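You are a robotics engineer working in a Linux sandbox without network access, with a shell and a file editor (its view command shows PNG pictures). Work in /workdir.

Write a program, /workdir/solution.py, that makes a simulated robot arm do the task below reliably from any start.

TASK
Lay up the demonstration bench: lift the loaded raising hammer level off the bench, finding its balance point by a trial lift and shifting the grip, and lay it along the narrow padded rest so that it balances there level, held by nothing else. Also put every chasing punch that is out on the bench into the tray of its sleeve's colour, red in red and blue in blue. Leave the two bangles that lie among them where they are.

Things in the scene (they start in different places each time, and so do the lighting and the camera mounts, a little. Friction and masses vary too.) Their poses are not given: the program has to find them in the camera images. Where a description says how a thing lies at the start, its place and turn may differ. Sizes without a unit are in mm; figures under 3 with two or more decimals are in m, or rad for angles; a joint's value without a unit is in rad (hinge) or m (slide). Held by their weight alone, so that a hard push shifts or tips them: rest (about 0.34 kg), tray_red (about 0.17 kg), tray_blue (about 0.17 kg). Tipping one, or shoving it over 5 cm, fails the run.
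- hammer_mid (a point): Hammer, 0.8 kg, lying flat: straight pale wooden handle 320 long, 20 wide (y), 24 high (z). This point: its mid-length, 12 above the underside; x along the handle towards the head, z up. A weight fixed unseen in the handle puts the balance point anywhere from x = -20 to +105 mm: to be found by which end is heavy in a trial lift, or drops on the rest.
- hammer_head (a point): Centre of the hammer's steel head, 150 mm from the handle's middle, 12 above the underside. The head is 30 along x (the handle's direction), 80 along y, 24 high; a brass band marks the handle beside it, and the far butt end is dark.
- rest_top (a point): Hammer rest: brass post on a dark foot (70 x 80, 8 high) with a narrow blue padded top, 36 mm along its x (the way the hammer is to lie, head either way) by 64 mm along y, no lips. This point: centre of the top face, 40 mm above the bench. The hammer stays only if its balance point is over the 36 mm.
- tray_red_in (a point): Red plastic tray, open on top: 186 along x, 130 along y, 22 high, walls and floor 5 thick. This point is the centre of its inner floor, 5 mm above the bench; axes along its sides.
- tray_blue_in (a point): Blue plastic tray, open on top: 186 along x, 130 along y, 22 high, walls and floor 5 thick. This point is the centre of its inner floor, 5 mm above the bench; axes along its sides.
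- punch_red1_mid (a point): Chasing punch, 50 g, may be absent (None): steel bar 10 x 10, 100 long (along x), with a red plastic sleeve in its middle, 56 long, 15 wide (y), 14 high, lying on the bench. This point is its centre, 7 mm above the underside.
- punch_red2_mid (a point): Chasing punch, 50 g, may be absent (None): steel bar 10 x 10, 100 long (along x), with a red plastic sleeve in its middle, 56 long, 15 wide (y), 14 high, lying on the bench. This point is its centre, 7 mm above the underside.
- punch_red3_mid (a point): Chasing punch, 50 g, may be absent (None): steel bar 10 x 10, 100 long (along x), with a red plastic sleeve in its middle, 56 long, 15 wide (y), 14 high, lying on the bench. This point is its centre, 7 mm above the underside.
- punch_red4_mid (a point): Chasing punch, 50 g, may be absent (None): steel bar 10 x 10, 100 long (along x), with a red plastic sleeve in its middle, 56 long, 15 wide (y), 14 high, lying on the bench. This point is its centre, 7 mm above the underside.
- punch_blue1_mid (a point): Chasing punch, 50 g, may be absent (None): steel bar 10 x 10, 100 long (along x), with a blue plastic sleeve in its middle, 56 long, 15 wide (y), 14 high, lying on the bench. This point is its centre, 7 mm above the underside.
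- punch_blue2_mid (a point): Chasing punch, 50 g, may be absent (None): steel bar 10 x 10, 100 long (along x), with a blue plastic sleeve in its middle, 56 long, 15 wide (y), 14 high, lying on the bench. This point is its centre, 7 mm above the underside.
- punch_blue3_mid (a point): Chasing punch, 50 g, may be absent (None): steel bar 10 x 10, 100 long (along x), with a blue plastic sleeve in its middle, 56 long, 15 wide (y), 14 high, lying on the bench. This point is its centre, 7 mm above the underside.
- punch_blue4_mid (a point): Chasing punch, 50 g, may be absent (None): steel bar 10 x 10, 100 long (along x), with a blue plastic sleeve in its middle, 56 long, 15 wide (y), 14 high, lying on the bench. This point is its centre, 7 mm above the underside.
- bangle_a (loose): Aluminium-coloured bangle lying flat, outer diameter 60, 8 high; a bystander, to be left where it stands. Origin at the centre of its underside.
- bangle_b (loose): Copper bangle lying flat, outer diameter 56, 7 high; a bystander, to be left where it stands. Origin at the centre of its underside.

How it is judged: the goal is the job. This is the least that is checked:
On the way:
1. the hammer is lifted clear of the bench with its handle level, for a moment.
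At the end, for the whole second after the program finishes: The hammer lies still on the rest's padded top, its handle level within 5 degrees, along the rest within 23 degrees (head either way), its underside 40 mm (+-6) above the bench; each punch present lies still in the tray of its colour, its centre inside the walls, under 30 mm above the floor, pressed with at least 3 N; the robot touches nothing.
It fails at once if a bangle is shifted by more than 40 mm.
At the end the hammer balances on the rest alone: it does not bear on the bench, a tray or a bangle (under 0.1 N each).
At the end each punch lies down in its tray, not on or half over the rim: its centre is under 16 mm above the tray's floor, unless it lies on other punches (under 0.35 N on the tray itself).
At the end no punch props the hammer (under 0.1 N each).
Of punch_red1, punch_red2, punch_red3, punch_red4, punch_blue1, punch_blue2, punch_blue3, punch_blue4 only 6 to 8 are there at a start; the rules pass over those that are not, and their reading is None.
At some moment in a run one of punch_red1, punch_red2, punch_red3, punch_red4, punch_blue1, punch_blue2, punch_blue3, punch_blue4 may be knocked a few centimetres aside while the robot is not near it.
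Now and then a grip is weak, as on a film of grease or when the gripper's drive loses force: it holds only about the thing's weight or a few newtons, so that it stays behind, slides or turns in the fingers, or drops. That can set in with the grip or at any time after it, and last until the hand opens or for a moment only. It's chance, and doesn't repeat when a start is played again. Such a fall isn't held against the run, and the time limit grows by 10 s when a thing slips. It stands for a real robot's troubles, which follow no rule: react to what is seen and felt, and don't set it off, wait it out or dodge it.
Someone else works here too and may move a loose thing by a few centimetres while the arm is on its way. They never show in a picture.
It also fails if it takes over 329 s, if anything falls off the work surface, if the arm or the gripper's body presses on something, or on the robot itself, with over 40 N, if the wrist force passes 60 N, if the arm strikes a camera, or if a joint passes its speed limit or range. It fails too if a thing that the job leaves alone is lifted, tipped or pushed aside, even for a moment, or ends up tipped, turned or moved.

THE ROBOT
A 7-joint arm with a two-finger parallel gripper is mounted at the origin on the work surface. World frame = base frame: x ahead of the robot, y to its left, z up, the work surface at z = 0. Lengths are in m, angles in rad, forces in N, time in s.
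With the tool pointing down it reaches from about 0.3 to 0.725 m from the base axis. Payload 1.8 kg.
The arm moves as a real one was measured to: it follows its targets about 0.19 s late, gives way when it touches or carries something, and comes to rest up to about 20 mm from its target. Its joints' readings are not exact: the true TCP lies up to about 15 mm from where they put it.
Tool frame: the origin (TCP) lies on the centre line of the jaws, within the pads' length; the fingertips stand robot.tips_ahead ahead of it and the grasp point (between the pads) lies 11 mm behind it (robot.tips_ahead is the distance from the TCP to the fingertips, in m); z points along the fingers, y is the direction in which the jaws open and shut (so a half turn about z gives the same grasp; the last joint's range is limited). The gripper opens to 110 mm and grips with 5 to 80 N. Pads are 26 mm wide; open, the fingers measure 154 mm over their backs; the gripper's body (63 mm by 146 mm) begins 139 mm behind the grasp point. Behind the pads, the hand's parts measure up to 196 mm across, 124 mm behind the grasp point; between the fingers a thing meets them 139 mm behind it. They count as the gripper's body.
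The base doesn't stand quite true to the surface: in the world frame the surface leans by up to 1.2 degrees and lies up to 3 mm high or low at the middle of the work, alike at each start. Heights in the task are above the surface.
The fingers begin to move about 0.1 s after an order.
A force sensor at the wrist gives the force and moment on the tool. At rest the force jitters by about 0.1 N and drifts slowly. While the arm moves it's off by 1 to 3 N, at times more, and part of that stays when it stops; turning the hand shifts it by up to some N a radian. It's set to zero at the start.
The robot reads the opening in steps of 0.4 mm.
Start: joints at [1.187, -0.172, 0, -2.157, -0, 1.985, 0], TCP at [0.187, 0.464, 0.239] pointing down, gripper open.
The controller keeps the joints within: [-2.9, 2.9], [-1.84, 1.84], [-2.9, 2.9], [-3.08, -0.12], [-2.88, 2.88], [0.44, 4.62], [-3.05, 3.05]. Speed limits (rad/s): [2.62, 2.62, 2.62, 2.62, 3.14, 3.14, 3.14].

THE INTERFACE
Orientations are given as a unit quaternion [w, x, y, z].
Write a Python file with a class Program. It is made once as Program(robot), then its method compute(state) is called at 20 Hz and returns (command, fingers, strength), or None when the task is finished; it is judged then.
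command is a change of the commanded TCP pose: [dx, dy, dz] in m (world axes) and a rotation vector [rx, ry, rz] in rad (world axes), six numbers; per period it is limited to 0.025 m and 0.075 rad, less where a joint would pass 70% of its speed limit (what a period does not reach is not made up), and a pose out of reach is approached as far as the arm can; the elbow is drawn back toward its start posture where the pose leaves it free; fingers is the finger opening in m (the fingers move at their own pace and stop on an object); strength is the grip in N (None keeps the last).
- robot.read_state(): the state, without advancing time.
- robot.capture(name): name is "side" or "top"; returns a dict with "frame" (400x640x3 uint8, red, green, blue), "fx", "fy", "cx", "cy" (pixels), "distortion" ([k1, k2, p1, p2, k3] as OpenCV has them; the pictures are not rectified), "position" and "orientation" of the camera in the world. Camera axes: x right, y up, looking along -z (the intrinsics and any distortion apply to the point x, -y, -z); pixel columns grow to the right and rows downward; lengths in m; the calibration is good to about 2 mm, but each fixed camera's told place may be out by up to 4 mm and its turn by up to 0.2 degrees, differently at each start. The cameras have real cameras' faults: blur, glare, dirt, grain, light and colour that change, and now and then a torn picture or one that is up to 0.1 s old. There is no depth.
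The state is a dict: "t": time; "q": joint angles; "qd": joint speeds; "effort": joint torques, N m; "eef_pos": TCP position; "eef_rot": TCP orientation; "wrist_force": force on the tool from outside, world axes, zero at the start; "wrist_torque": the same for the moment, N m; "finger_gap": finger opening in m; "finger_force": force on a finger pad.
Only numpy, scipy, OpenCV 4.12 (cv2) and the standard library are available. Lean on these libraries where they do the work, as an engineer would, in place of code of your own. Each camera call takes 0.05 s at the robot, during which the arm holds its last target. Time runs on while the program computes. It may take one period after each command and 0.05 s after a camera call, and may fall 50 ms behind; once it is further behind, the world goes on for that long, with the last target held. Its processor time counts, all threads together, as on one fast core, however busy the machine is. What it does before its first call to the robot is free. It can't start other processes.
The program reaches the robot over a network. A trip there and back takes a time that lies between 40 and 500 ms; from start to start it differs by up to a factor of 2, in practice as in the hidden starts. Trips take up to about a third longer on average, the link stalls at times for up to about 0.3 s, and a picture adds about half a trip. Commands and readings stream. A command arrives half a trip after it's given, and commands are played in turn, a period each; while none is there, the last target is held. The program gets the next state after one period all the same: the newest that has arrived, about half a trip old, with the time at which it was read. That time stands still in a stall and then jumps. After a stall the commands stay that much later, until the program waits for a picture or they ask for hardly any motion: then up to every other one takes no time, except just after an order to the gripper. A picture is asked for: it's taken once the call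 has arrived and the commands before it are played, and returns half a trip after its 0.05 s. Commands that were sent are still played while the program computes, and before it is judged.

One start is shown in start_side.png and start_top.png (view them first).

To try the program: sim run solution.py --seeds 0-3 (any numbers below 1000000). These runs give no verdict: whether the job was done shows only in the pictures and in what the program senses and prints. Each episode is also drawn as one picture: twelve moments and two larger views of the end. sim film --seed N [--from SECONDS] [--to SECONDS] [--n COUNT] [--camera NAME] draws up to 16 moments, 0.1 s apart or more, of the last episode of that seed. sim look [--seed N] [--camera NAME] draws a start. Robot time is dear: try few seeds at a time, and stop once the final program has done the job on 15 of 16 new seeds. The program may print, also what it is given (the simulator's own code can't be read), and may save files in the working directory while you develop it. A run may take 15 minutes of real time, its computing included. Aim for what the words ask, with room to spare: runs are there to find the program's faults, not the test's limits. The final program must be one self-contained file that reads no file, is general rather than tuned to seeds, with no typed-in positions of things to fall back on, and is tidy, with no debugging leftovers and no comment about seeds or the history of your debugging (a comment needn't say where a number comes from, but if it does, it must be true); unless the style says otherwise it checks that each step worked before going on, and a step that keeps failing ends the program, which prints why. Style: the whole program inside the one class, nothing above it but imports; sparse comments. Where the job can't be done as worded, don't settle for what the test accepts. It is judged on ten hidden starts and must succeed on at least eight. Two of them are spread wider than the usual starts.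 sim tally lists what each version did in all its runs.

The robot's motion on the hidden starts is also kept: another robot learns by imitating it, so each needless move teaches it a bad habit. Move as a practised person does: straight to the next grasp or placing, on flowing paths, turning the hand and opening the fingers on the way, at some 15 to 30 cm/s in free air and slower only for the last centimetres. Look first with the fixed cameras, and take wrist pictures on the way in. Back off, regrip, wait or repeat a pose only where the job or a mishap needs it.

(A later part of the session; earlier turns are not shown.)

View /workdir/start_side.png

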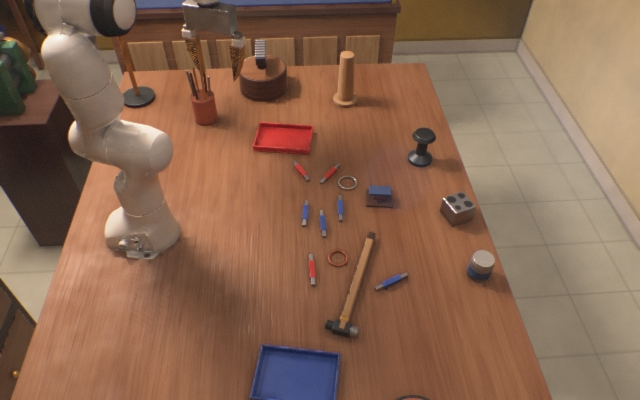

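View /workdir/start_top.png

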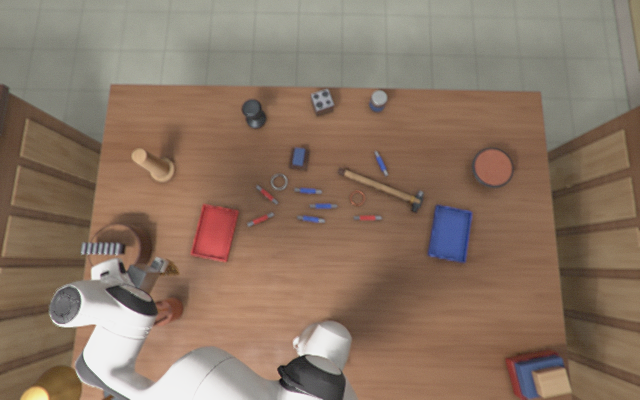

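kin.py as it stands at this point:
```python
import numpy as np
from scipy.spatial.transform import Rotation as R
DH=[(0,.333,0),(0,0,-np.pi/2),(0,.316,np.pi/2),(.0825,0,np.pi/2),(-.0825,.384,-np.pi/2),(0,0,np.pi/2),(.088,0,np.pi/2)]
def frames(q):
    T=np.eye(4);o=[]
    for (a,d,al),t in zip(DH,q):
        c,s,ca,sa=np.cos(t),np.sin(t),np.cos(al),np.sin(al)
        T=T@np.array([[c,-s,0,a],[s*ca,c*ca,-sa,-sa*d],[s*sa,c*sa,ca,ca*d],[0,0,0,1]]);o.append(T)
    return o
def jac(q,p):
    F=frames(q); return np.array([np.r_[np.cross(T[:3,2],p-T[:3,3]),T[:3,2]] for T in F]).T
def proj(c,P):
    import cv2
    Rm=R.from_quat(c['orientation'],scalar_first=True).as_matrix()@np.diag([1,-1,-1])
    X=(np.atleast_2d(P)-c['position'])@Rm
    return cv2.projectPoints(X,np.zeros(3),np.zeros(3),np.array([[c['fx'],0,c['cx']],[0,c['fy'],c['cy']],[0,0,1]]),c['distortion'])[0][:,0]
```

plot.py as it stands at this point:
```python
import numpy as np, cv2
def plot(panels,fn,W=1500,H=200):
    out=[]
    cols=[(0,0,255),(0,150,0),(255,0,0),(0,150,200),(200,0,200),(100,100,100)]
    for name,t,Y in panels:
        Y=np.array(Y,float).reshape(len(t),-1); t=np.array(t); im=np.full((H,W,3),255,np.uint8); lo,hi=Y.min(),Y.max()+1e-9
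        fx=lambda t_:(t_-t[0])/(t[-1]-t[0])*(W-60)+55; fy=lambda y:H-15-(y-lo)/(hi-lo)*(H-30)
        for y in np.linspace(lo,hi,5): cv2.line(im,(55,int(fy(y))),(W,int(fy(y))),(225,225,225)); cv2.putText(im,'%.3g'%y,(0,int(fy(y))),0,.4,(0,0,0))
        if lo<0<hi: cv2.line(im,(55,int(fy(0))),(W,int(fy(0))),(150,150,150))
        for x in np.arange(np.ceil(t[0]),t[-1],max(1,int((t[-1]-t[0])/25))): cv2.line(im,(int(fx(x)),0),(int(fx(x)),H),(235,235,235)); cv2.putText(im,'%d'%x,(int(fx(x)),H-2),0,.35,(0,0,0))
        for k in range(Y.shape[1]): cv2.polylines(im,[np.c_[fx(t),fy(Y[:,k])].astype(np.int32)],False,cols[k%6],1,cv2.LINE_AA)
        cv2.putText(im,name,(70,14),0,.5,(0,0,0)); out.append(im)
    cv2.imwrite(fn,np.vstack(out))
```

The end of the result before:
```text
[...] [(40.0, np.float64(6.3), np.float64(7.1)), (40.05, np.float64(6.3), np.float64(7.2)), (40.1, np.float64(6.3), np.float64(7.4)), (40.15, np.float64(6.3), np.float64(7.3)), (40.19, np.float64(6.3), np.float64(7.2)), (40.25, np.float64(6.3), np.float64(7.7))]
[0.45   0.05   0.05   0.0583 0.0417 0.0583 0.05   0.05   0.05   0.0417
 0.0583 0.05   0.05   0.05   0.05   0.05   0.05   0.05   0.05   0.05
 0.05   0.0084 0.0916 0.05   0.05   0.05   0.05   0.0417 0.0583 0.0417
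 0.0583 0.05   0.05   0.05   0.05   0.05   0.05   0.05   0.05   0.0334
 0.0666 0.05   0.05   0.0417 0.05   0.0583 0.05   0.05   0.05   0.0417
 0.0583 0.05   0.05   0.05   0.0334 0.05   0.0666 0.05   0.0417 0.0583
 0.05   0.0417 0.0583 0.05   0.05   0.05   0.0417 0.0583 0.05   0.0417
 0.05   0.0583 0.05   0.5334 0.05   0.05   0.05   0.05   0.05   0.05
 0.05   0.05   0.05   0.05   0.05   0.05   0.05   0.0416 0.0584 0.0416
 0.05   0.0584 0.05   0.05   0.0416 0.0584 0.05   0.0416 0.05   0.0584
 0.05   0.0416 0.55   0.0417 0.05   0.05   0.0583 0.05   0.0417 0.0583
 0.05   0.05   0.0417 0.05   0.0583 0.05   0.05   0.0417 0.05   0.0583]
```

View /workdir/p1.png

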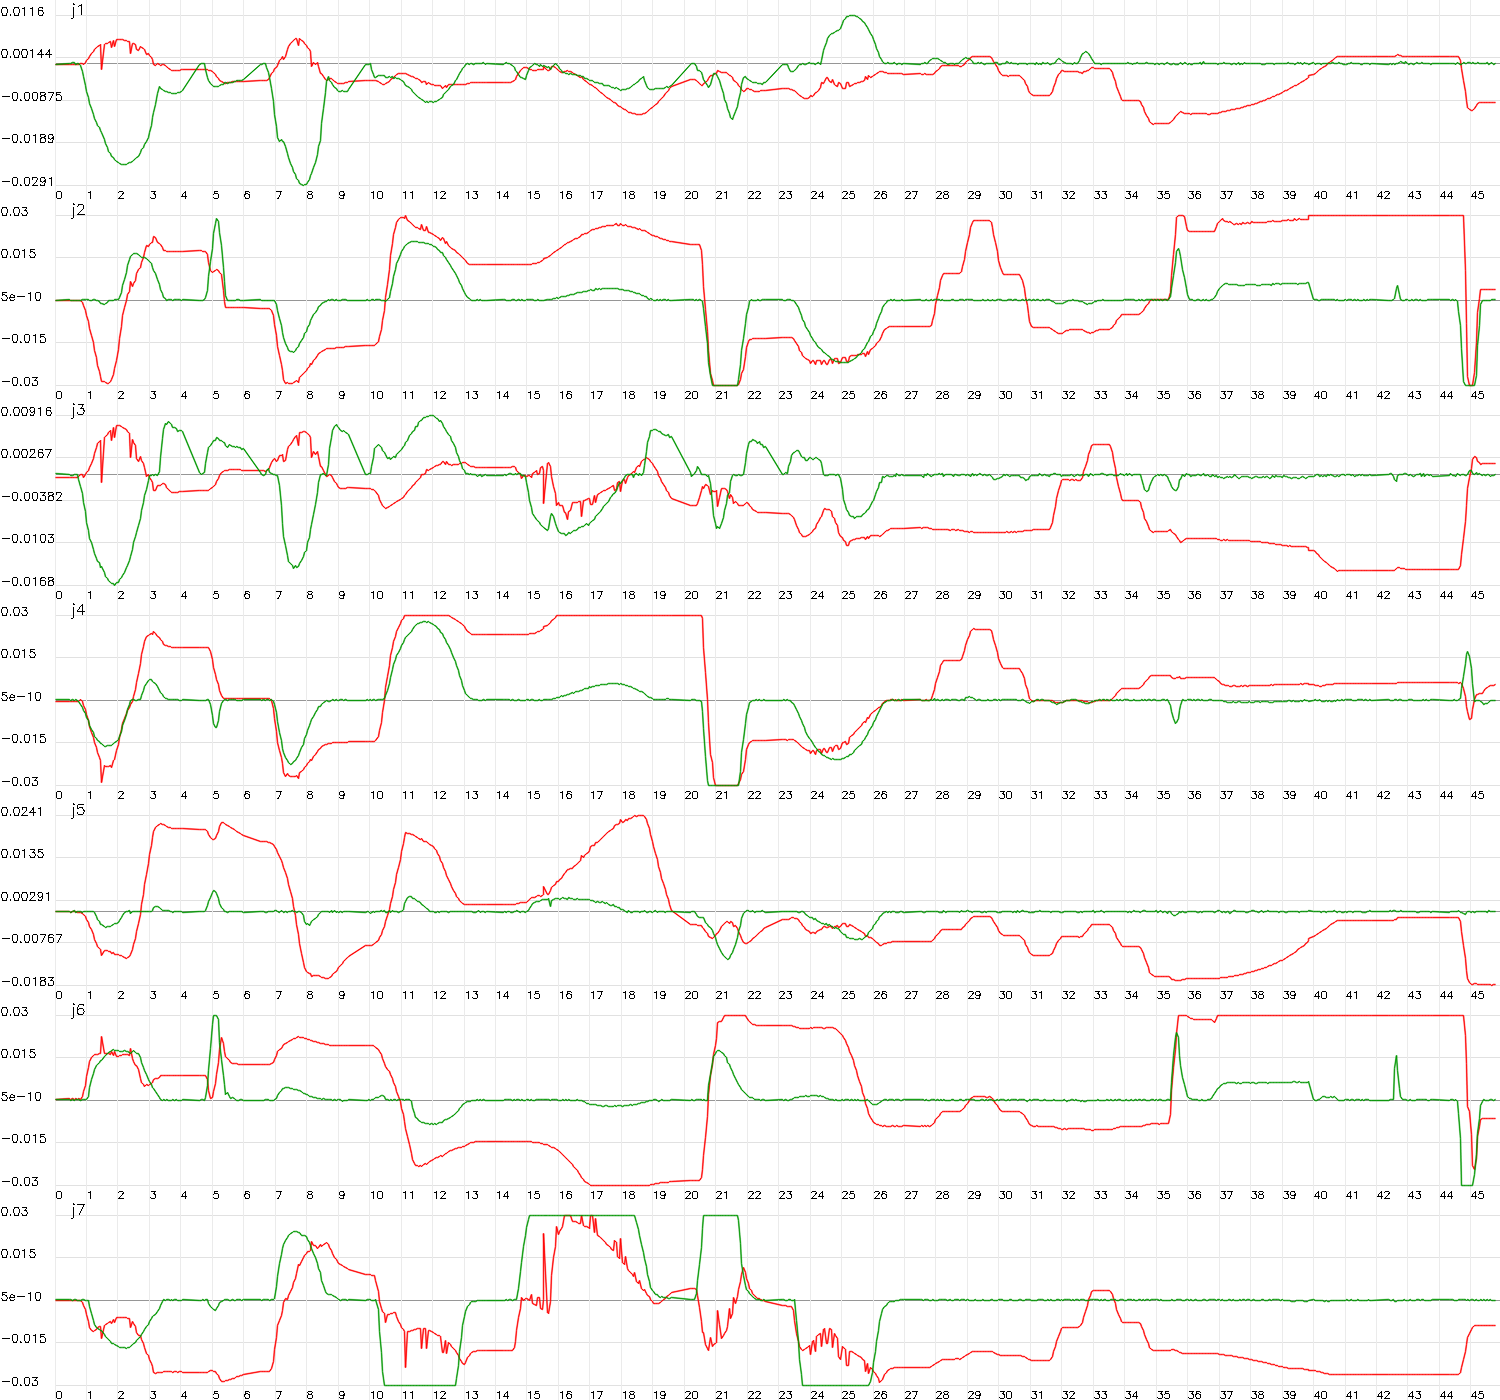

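```bash
cd /workdir; cat > a3.py <<'E'
import pickle,glob,numpy as np
from kin import *; from plot import plot
np.set_printoptions(precision=3,suppress=True,linewidth=160)
f=sorted(glob.glob('log/ex1*'))[1]
L,pics=pickle.load(open(f,'rb'))
t=np.array([l[0]['t'] for l in L])
Kq=np.diag([40,30,50,25,35,25,10.]);Kx=np.diag([750,750,750,15,15,15.])
prev=None
for tt in (27.3,28.3,29.3,30.3,31.3,32.2,33.2,34,34.9):
    i=np.searchsorted(t,tt);s=L[i][0];c=L[i-8]
    e=np.r_[c[1]-s['eef_pos'],(R.from_quat(c[2])*R.from_quat(s['eef_rot'],scalar_first=True).inv()).as_rotvec()]
    dq=np.linalg.pinv(jac(s['q'],s['eef_pos']))@e
    F=frames(s['q'])[-1];Jf=jac(s['q'],F[:3,3]+.107*F[:3,2])
    tau=(Kq+Jf.T@Kx@Jf)@dq
    ef=np.mean([l[0]['effort'] for l in L[i-1:i+2]],0)
    if prev: print(ef-prev[0],tau-prev[1],(dq-prev[2])*1000)
    prev=ef,tau,dq
plot([(f'j{j+1}',t,[l[0]['effort'][j] for l in L]) for j in range(7)],'p0.png')
E
python3 a3.py
```

View /workdir/p0.png

```text
[0.023 0.518 0.017 1.037 0.212 0.347 0.064] [ 0.03   0.452 -0.053  1.587  0.162  0.509  0.098] [ 2.023 18.817 -0.304 13.781  3.129  5.128  2.891]
[ 0.001  0.672 -0.007  0.619  0.206  0.184  0.05 ] [ 0.064  0.779 -0.053  0.893  0.159  0.318  0.089] [ 2.13  18.811 -0.357 11.026  3.126  5.117  2.719]
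[-0.365 -0.462  0.082 -0.993 -0.163 -0.338 -0.07 ] [-0.396 -0.469 -0.17  -1.542 -0.194 -0.513 -0.041] [ -4.635 -18.989   0.039 -13.769  -4.723  -5.238  -1.596]
[-0.285 -0.706 -0.078 -0.592 -0.246 -0.271  0.002] [-0.394 -0.769 -0.13  -0.901 -0.209 -0.327 -0.042] [ -4.699 -19.      0.308 -11.263  -4.978  -5.013  -1.507]
[ 0.596  0.123  0.834 -0.037  0.275  0.018  0.175] [ 1.113 -0.101  1.115 -0.025  0.194  0.013  0.156] [ 5.848 -0.792  7.662 -0.013  4.683 -1.019 11.634]
[ 0.09   0.246  0.514 -0.056  0.304  0.021  0.277] [ 0.259  0.008  0.452 -0.031  0.216 -0.003  0.279] [ 0.74   0.246  5.326  0.055  3.056 -0.304 12.967]
[-0.978  0.068 -0.934  0.39  -0.188  0.079 -0.179] [-1.437  0.142 -1.345  0.61  -0.203  0.113 -0.113] [ -7.722   5.313  -8.527   4.355  -5.552   1.133 -11.263]
[-0.586  0.136 -0.334  0.436 -0.337  0.115 -0.126] [-0.909  0.103 -0.763  0.636 -0.348  0.135 -0.177] [-5.707  5.28  -4.799  4.545 -7.259  0.933 -9.921]
```

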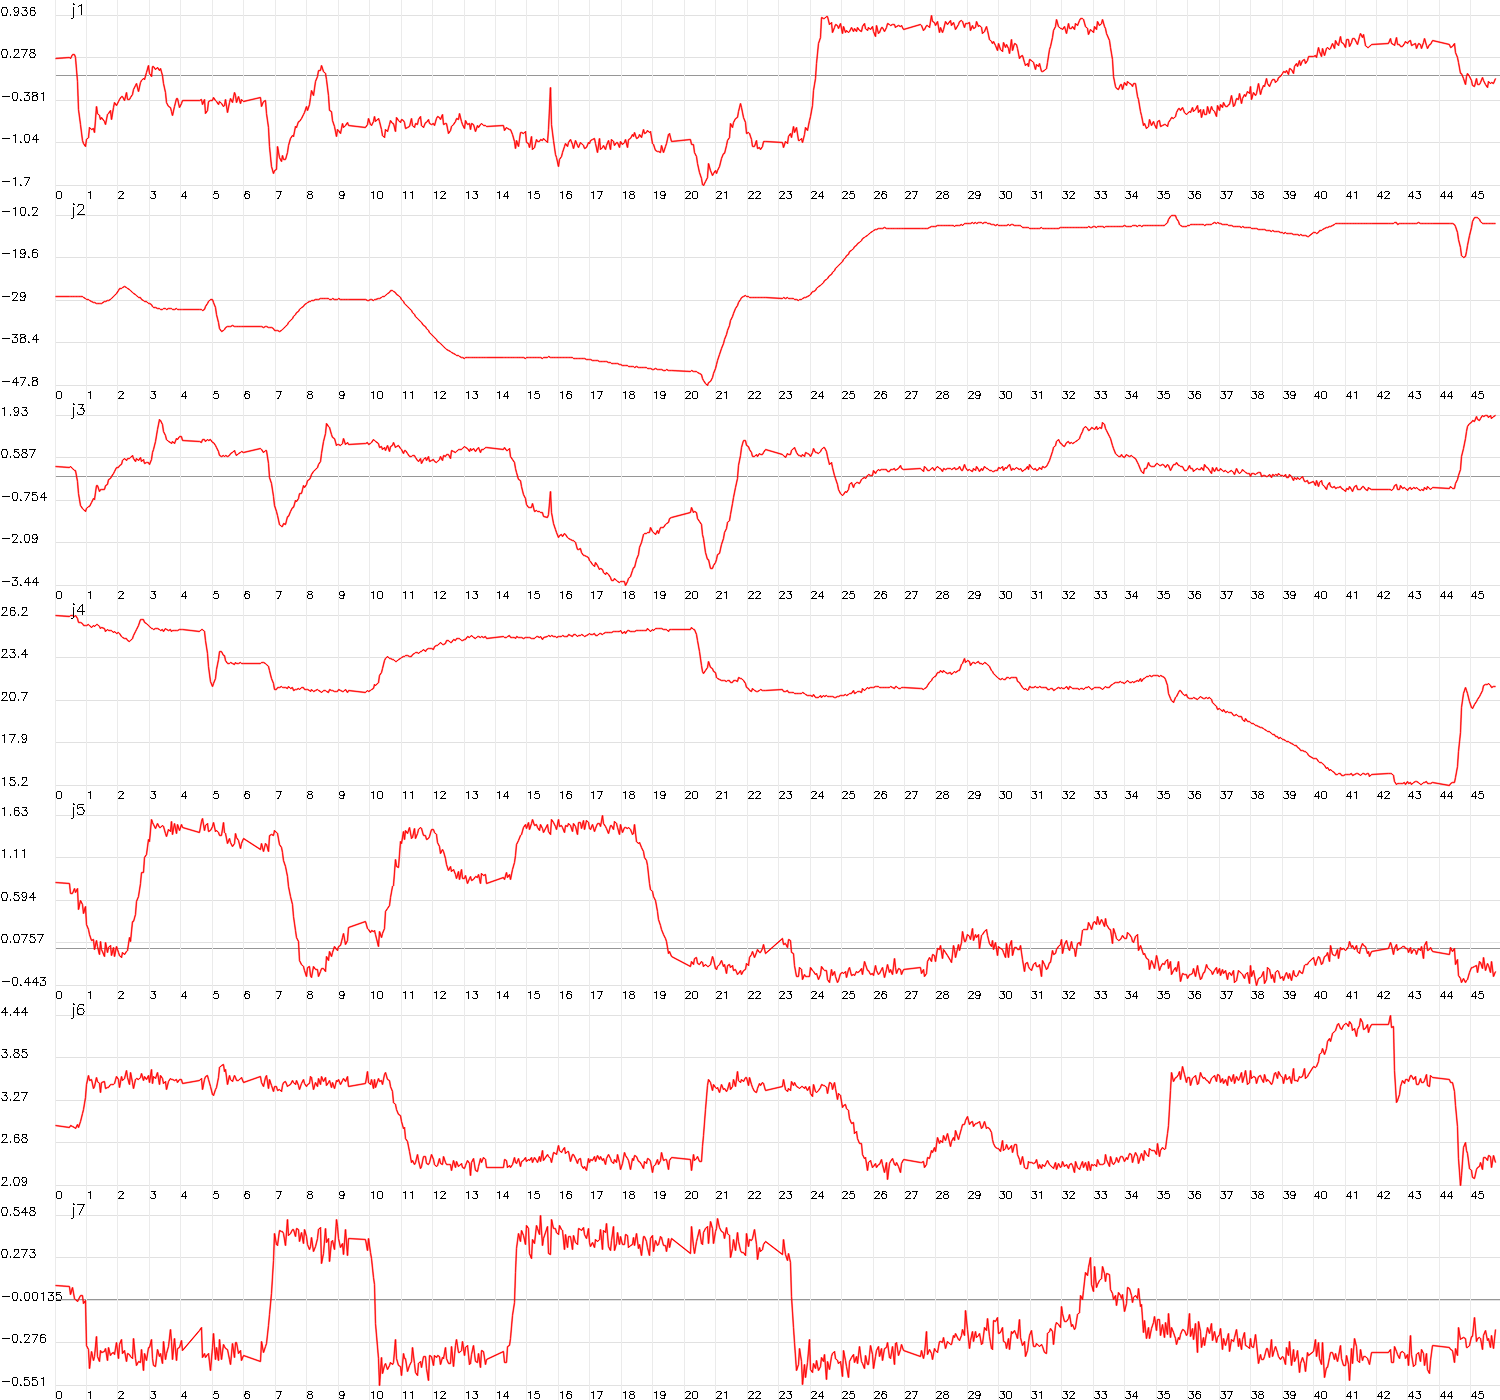

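```bash
cd /workdir; cat > a4.py <<'E'
import pickle,glob,numpy as np
from kin import *; from plot import plot
from scipy.optimize import least_squares
from scipy.signal import savgol_filter
np.set_printoptions(precision=3,suppress=True,linewidth=160)
f=sorted(glob.glob('log/ex1*'))[1]
L,pics=pickle.load(open(f,'rb'))
L=[l for l in L if l[0]['t']<39.5]
t=np.array([l[0]['t'] for l in L]);q=np.array([l[0]['q'] for l in L]);qd=np.array([l[0]['qd'] for l in L])
q0=np.array([1.187,-0.172,0,-2.157,0,1.985,0])
def fk(q):
    T=frames(q)[-1];return T[:3,3]+.3403*T[:3,2],R.from_matrix(T[:3,:3])
def ik(k,off):
    p0,R0=fk(q0); dp=(p0-L[0][0]['eef_pos'])*off; dR=R.from_rotvec((R0*R.from_quat(L[0][0]['eef_rot'],scalar_first=True).inv()).as_rotvec()*off)
    qc=q0.copy();o=[]
    for l in L:
        for it in range(2):
            p,Rr=fk(qc);J=jac(qc,p);Ji=np.linalg.pinv(J)
            qc=qc+Ji@np.r_[l[1]+dp-p,(dR*R.from_quat(l[2])*Rr.inv()).as_rotvec()]+(k*(np.eye(7)-Ji@J)@(q0-qc) if it==0 else 0)
        o.append(qc)
    return np.array(o)
for k in (0,.01,.02,.03,.05,.08,.12,.2,.4):
    o=ik(k,1); print(k,np.std((o[:-8]-q[8:])[:,[0,2]],0))
Js=[]
for x in q:
    F=frames(x)[-1];Js.append(jac(x,F[:3,3]+.107*F[:3,2]))
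Js=np.array(Js)
qdd=savgol_filter(qd,5,2,deriv=1,delta=.05,axis=0)
ok=np.array([np.all(np.abs(np.diff(t[max(0,i-12):i+3])-.05)<.03) for i in range(len(t))]);ok[:12]=0
for k in(.03,.05,.08,.12):
 for off in(0,1):
  o=ik(k,off)
  for d in(5,):
    qc=np.roll(o,d,0)
    def res(x,full=False):
        K=np.diag([40,30,50,25,35,25,10.])+np.einsum('nij,i,nik->njk',Js,np.r_[[x[0]]*3,[x[1]]*3],Js)
        D=np.diag([4,6,5,5,3,2,1.])+np.einsum('nij,i,nik->njk',Js,[37,37,37,2,2,2.],Js)
        M=np.einsum('nij,i,nik->njk',Js,[1,1,1,0,0,0.],Js)
        tau=np.einsum('njk,nk->nj',K,qc-q-x[2]*qd)-np.einsum('njk,nk->nj',D,qd)-x[3]*np.einsum('njk,nk->nj',M,qdd)+x[4]*Js[:,2]
        if full: return tau
        r=tau-x[5:12]*np.sign(qd)-x[12:19]
        return r[(np.abs(qd)>.02)&ok[:,None]]
    s=least_squares(res,np.r_[400,15,0,5,0,[.8]*7,[0]*7],loss='soft_l1',f_scale=.1,x_scale='jac')
    print(k,off,d,np.median(np.abs(s.fun)).round(3),s.x)
    if k==.05 and off==1: tau=res(s.x,True); plot([(f'j{j+1}',t,np.c_[np.clip(tau[:,j],-3,3),np.clip(qd[:,j]*20,-.5,.5)]) for j in range(7)],'p0.png')
E
python3 a4.py
```

```text
0 [0.975 0.906]
0.01 [0.156 0.17 ]
0.02 [0.139 0.15 ]
0.03 [0.133 0.144]
0.05 [0.128 0.14 ]
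0.08 [0.126 0.137]
0.12 [0.124 0.136]
0.2 [0.123 0.135]
0.4 [0.121 0.133]
0.03 0 5 0.67 [ 42.886   2.934  -0.069   6.546  12.57    1.467   1.418  -2.895   0.177   7.183   0.866  -0.332  15.875  -6.221 -19.351   5.825  -1.696   0.678  -0.622]
0.03 1 5 0.688 [ 46.055   2.784  -0.069   6.818  13.61    1.429   1.41   -2.91    0.212   7.107   0.864  -0.358  15.928  -7.104 -19.449   6.415  -1.386   0.65   -0.652]
0.05 0 5 0.633 [ 53.729   2.78   -0.073   6.396  12.253   1.118   1.367  -2.868   0.209   6.771   0.855  -0.311  14.999  -6.047 -18.8     5.665  -1.518   0.673  -0.604]
0.05 1 5 0.663 [ 55.487   2.655  -0.071   6.738  13.224   1.094   1.348  -2.903   0.235   6.704   0.851  -0.343  15.075  -6.914 -18.876   6.248  -1.211   0.64   -0.635]
0.08 0 5 0.597 [ 68.35    2.306  -0.086   5.953  12.161   0.906   1.392  -2.682   0.265   6.491   0.848  -0.285  14.387  -6.005 -18.513   5.585  -1.383   0.698  -0.603]
0.08 1 5 0.633 [ 69.887   2.254  -0.082   6.332  13.066   0.892   1.364  -2.733   0.277   6.434   0.841  -0.317  14.481  -6.865 -18.581   6.167  -1.079   0.661  -0.633]
0.12 0 5 0.594 [ 76.011   1.875  -0.097   6.077  12.009   0.771   1.405  -2.566   0.319   6.291   0.842  -0.274  14.018  -5.938 -18.306   5.494  -1.291   0.706  -0.607]
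0.12 1 5 0.622 [ 79.115   1.849  -0.094   6.358  12.92    0.778   1.379  -2.596   0.325   6.238   0.832  -0.303  14.111  -6.814 -18.377   6.093  -0.991   0.672  -0.636]
```

```bash
cd /workdir; cat > a5.py <<'E'
src=open('a4.py').read()
exec(src[:src.index('def ik')])
def ik(w):
    qc=q0.copy();o=[]
    for l in L:
        p,Rr=fk(qc);J=jac(qc,p);Ji=np.linalg.pinv(J)
        qc=qc+Ji@np.r_[l[1]-p,(R.from_quat(l[2])*Rr.inv()).as_rotvec()]+(np.eye(7)-Ji@J)@(w*(q0-qc))
        o.append(qc)
    return np.array(o)
s=least_squares(lambda w:(ik(w)[:-8]-q[8:])[:,2],[0,0,.05,0,0,0,0],x_scale=.01,max_nfev=15,diff_step=None)
print(s.x,np.std(s.fun))
o=ik(s.x)
plot([(f'j{j+1}',t[8:],np.c_[o[:-8,j],q[8:,j]]) for j in (0,2,4,6)],'p0.png',H=300)
E
python3 a5.py
```

View /workdir/p0.png

```text
[-0.001 -0.028  0.031  0.593  0.031  0.024 -0.001] 0.00833913773180367
```

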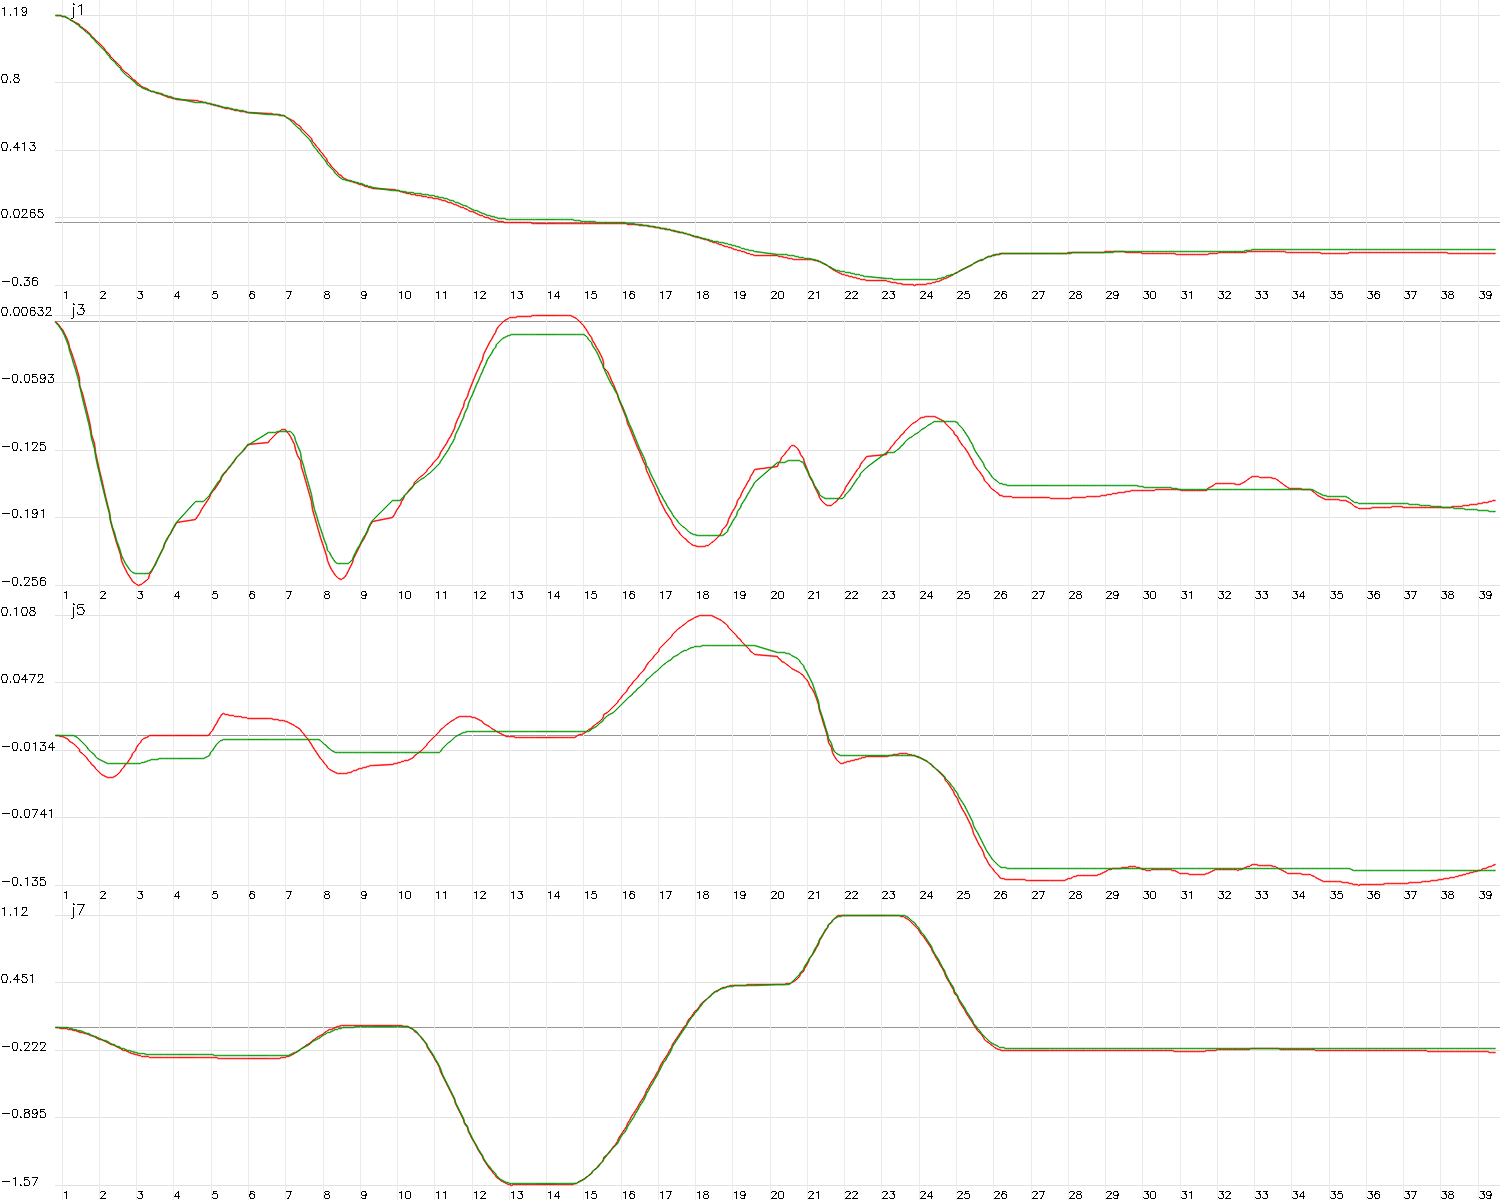

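```bash
cd /workdir; cat > a6.py <<'E'
src=open('a4.py').read()
exec(src[:src.index('def ik')])
def ik(w,off):
    p0,R0=fk(q0); dp=(p0-L[0][0]['eef_pos'])*off; dR=R.from_rotvec((R0*R.from_quat(L[0][0]['eef_rot'],scalar_first=True).inv()).as_rotvec()*off)
    qc=q0.copy();o=[]
    for i,l in enumerate(L):
      for it in range(2):
        p,Rr=fk(qc);J=jac(qc,p);Ji=np.linalg.pinv(J)
        qc=qc+Ji@np.r_[l[1]+dp-p,(dR*R.from_quat(l[2])*Rr.inv()).as_rotvec()]+(np.eye(7)-Ji@J)@(q[min(i+8,len(q)-1)]-qc)
      o.append(qc)
    return np.array(o)
Js=[];Ns=[]
for x in q:
    F=frames(x)[-1];Js.append(jac(x,F[:3,3]+.107*F[:3,2]));Ns.append(np.linalg.svd(Js[-1])[2][-1])
Js=np.array(Js);Ns=np.array(Ns);ef=np.array([l[0]['effort'] for l in L])
qdd=savgol_filter(qd,5,2,deriv=1,delta=.05,axis=0)
ok=np.array([np.all(np.abs(np.diff(t[max(0,i-12):i+3])-.05)<.03) for i in range(len(t))]);ok[:12]=0
for off in(0,1):
  o=ik(0,off)
  for d in(4,5,6):
    qc=np.roll(o,d,0)
    def res(x,full=False):
        K=np.diag([40,30,50,25,35,25,10.])+np.einsum('nij,i,nik->njk',Js,np.r_[[x[0]]*3,[x[1]]*3],Js)
        D=np.diag([4,6,5,5,3,2,1.])+np.einsum('nij,i,nik->njk',Js,[37,37,37,2,2,2.],Js)
        M=np.einsum('nij,i,nik->njk',Js,[1,1,1,0,0,0.],Js)
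        tau=np.einsum('njk,nk->nj',K,qc-q-x[2]*qd)-np.einsum('njk,nk->nj',D,qd)+x[4]*Js[:,2]
        Kn=np.einsum('njk,nk->nj',K,Ns); tau=tau+Kn*((ef[:,0]-tau[:,0])/Kn[:,0])[:,None]
        tau=tau-x[3]*np.einsum('njk,nk->nj',M,qdd)
        if full: return tau
        r=tau-x[5:12]*np.sign(qd)-x[12:19]
        return np.r_[r[(np.abs(qd)>.015)&ok[:,None]],100*(x[11]-.38),100*(x[10]-.55)]
    s=least_squares(res,np.r_[400,15,0,5,0,[.8]*7,[0]*7],loss='soft_l1',f_scale=.1,x_scale='jac')
    print(off,d,np.median(np.abs(s.fun)).round(3),s.x)
    if d==5 and off==1: tau=res(s.x,True); plot([(f'j{j+1}',t,np.c_[np.clip(tau[:,j],-3,3),np.clip(qd[:,j]*20,-.5,.5)]) for j in range(7)],'p0.png')
E
python3 a6.py
```

View /workdir/p0.png

```text
0 4 0.193 [261.699   7.704  -0.01    6.405  -1.874   0.782   1.089   0.831   1.065   0.851   0.554   0.38   -0.029   0.635  -1.438  -0.103   0.136   0.1    -0.106]
0 5 0.18 [267.808   8.004  -0.053   4.508  -1.878   0.768   1.089   0.772   1.047   0.854   0.561   0.38   -0.016   0.627  -1.419  -0.108   0.14    0.102  -0.096]
0 6 0.174 [262.326   8.076  -0.102   2.971  -1.798   0.769   1.089   0.717   1.023   0.854   0.574   0.38   -0.019   0.589  -1.347  -0.101   0.13    0.105  -0.091]
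1 4 0.18 [269.447   8.219  -0.003   6.211  -2.019   0.78    1.064   0.815   1.036   0.772   0.551   0.38   -0.027  -0.085  -0.949   0.409   0.567  -0.005  -0.144]
1 5 0.158 [276.313   8.58   -0.046   4.337  -2.069   0.767   1.064   0.752   1.011   0.775   0.552   0.38   -0.016  -0.08   -0.915   0.402   0.574   0.002  -0.139]
1 6 0.155 [270.737   8.582  -0.095   2.745  -1.992   0.769   1.063   0.701   0.987   0.768   0.552   0.38   -0.02   -0.107  -0.866   0.401   0.566   0.009  -0.138]
```

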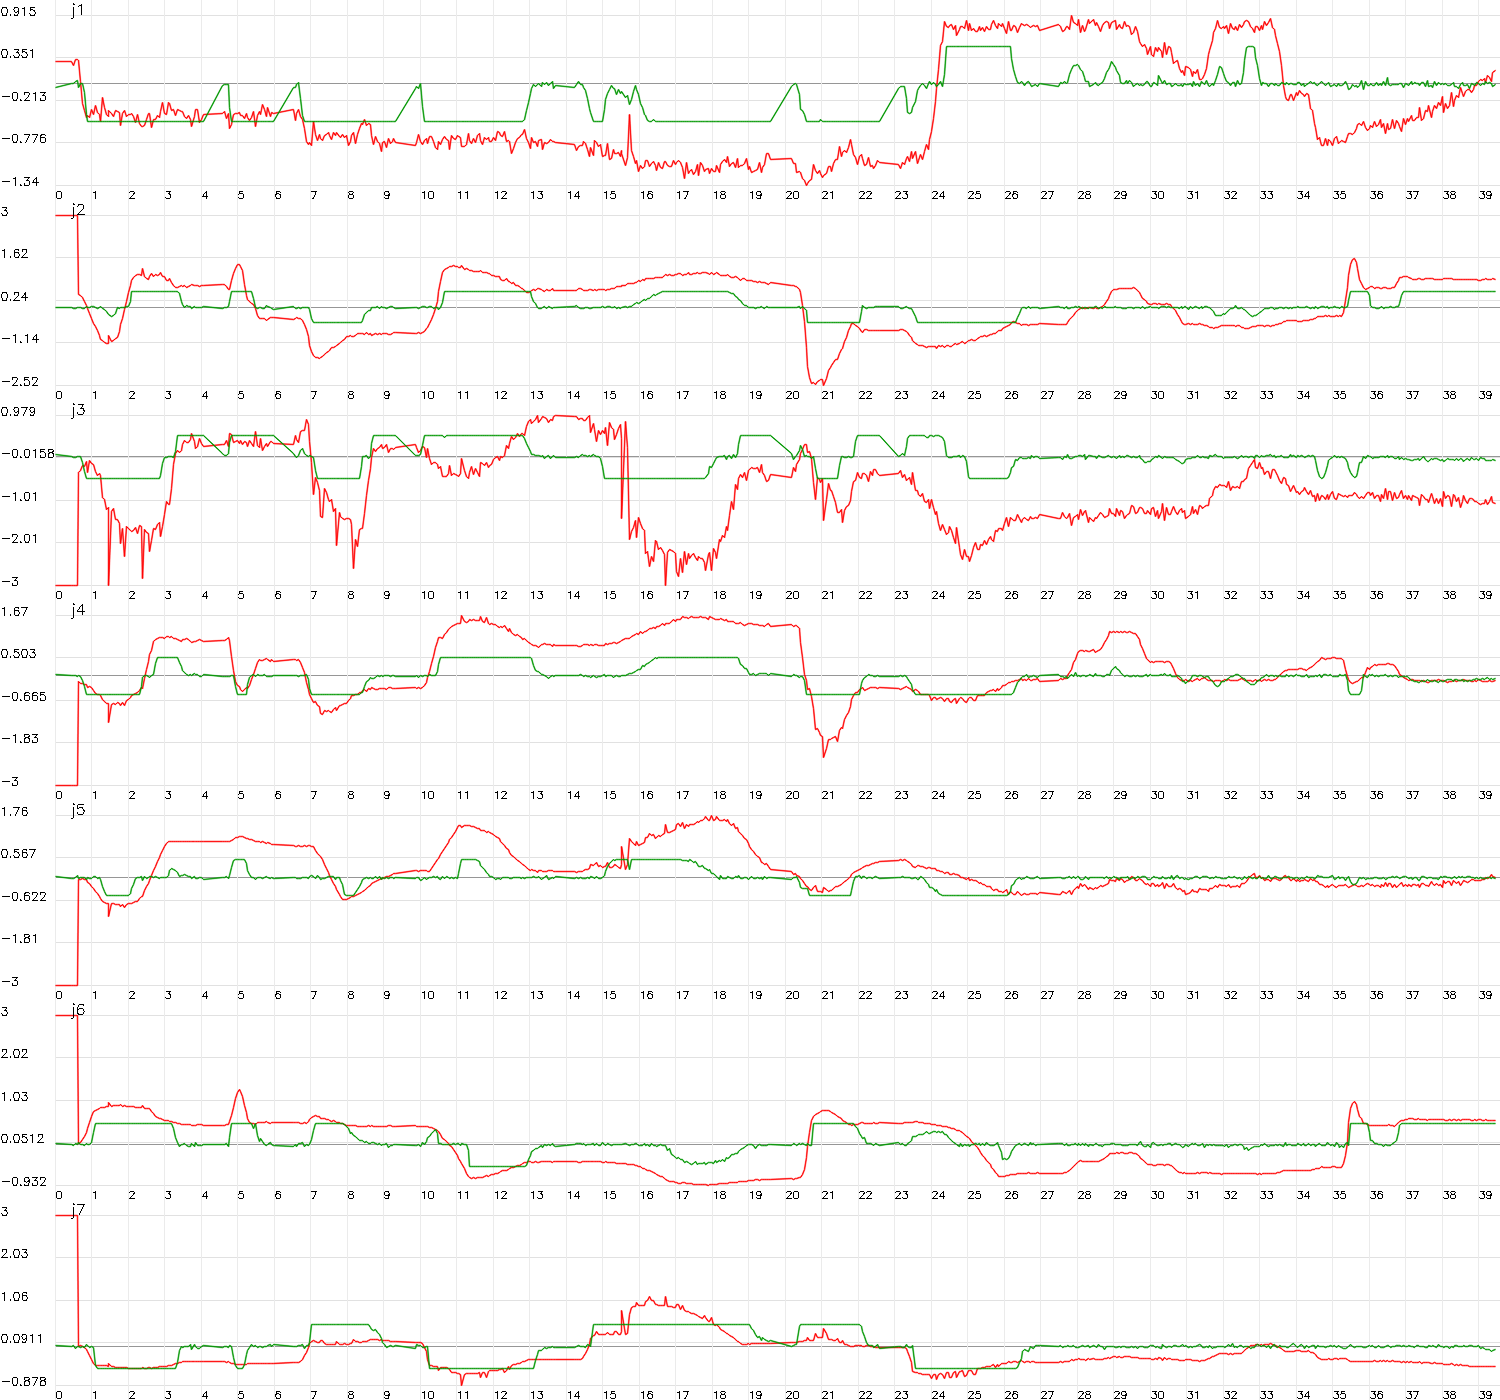

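```bash
cd /workdir; cat > o1.py <<'E'
import pickle,glob,cv2,numpy as np
from kin import *
fs=sorted(glob.glob('cap/*.pkl'))
xs=np.arange(.15,.85,.002);ys=np.arange(-.6,.6,.002)
X,Y=np.meshgrid(xs[::-1],ys[::-1],indexing='ij')
rows=[]
for i in(0,9,11,13,15):
  d=pickle.load(open(fs[i],'rb'));row=[]
  for c in('top','side'):
    cam=d[c][0];uv=proj(cam,np.c_[X.ravel(),Y.ravel(),np.full(X.size,.01)]).reshape(*X.shape,2).astype(np.float32)
    im=cv2.remap(cam['frame'],uv,None,cv2.INTER_CUBIC)
    bg=cv2.resize(cv2.medianBlur(cv2.resize(im,None,fx=.25,fy=.25,interpolation=cv2.INTER_AREA),21),im.shape[1::-1])
    D=np.log(cv2.GaussianBlur(im,(0,0),1)+10.)-np.log(bg+10.)
    f=np.dstack([(D[...,2]-D[...,0])*200,D.mean(2)*300,(D[...,0]-D[...,1])*400]).clip(0,255).astype(np.uint8)
    row+=[im[50:330,30:570,::-1],f[50:330,30:570]]
  rows.append(np.hstack(row))
cv2.imwrite('o.png',np.vstack(rows))
E
python3 o1.py
```

View /workdir/o.png

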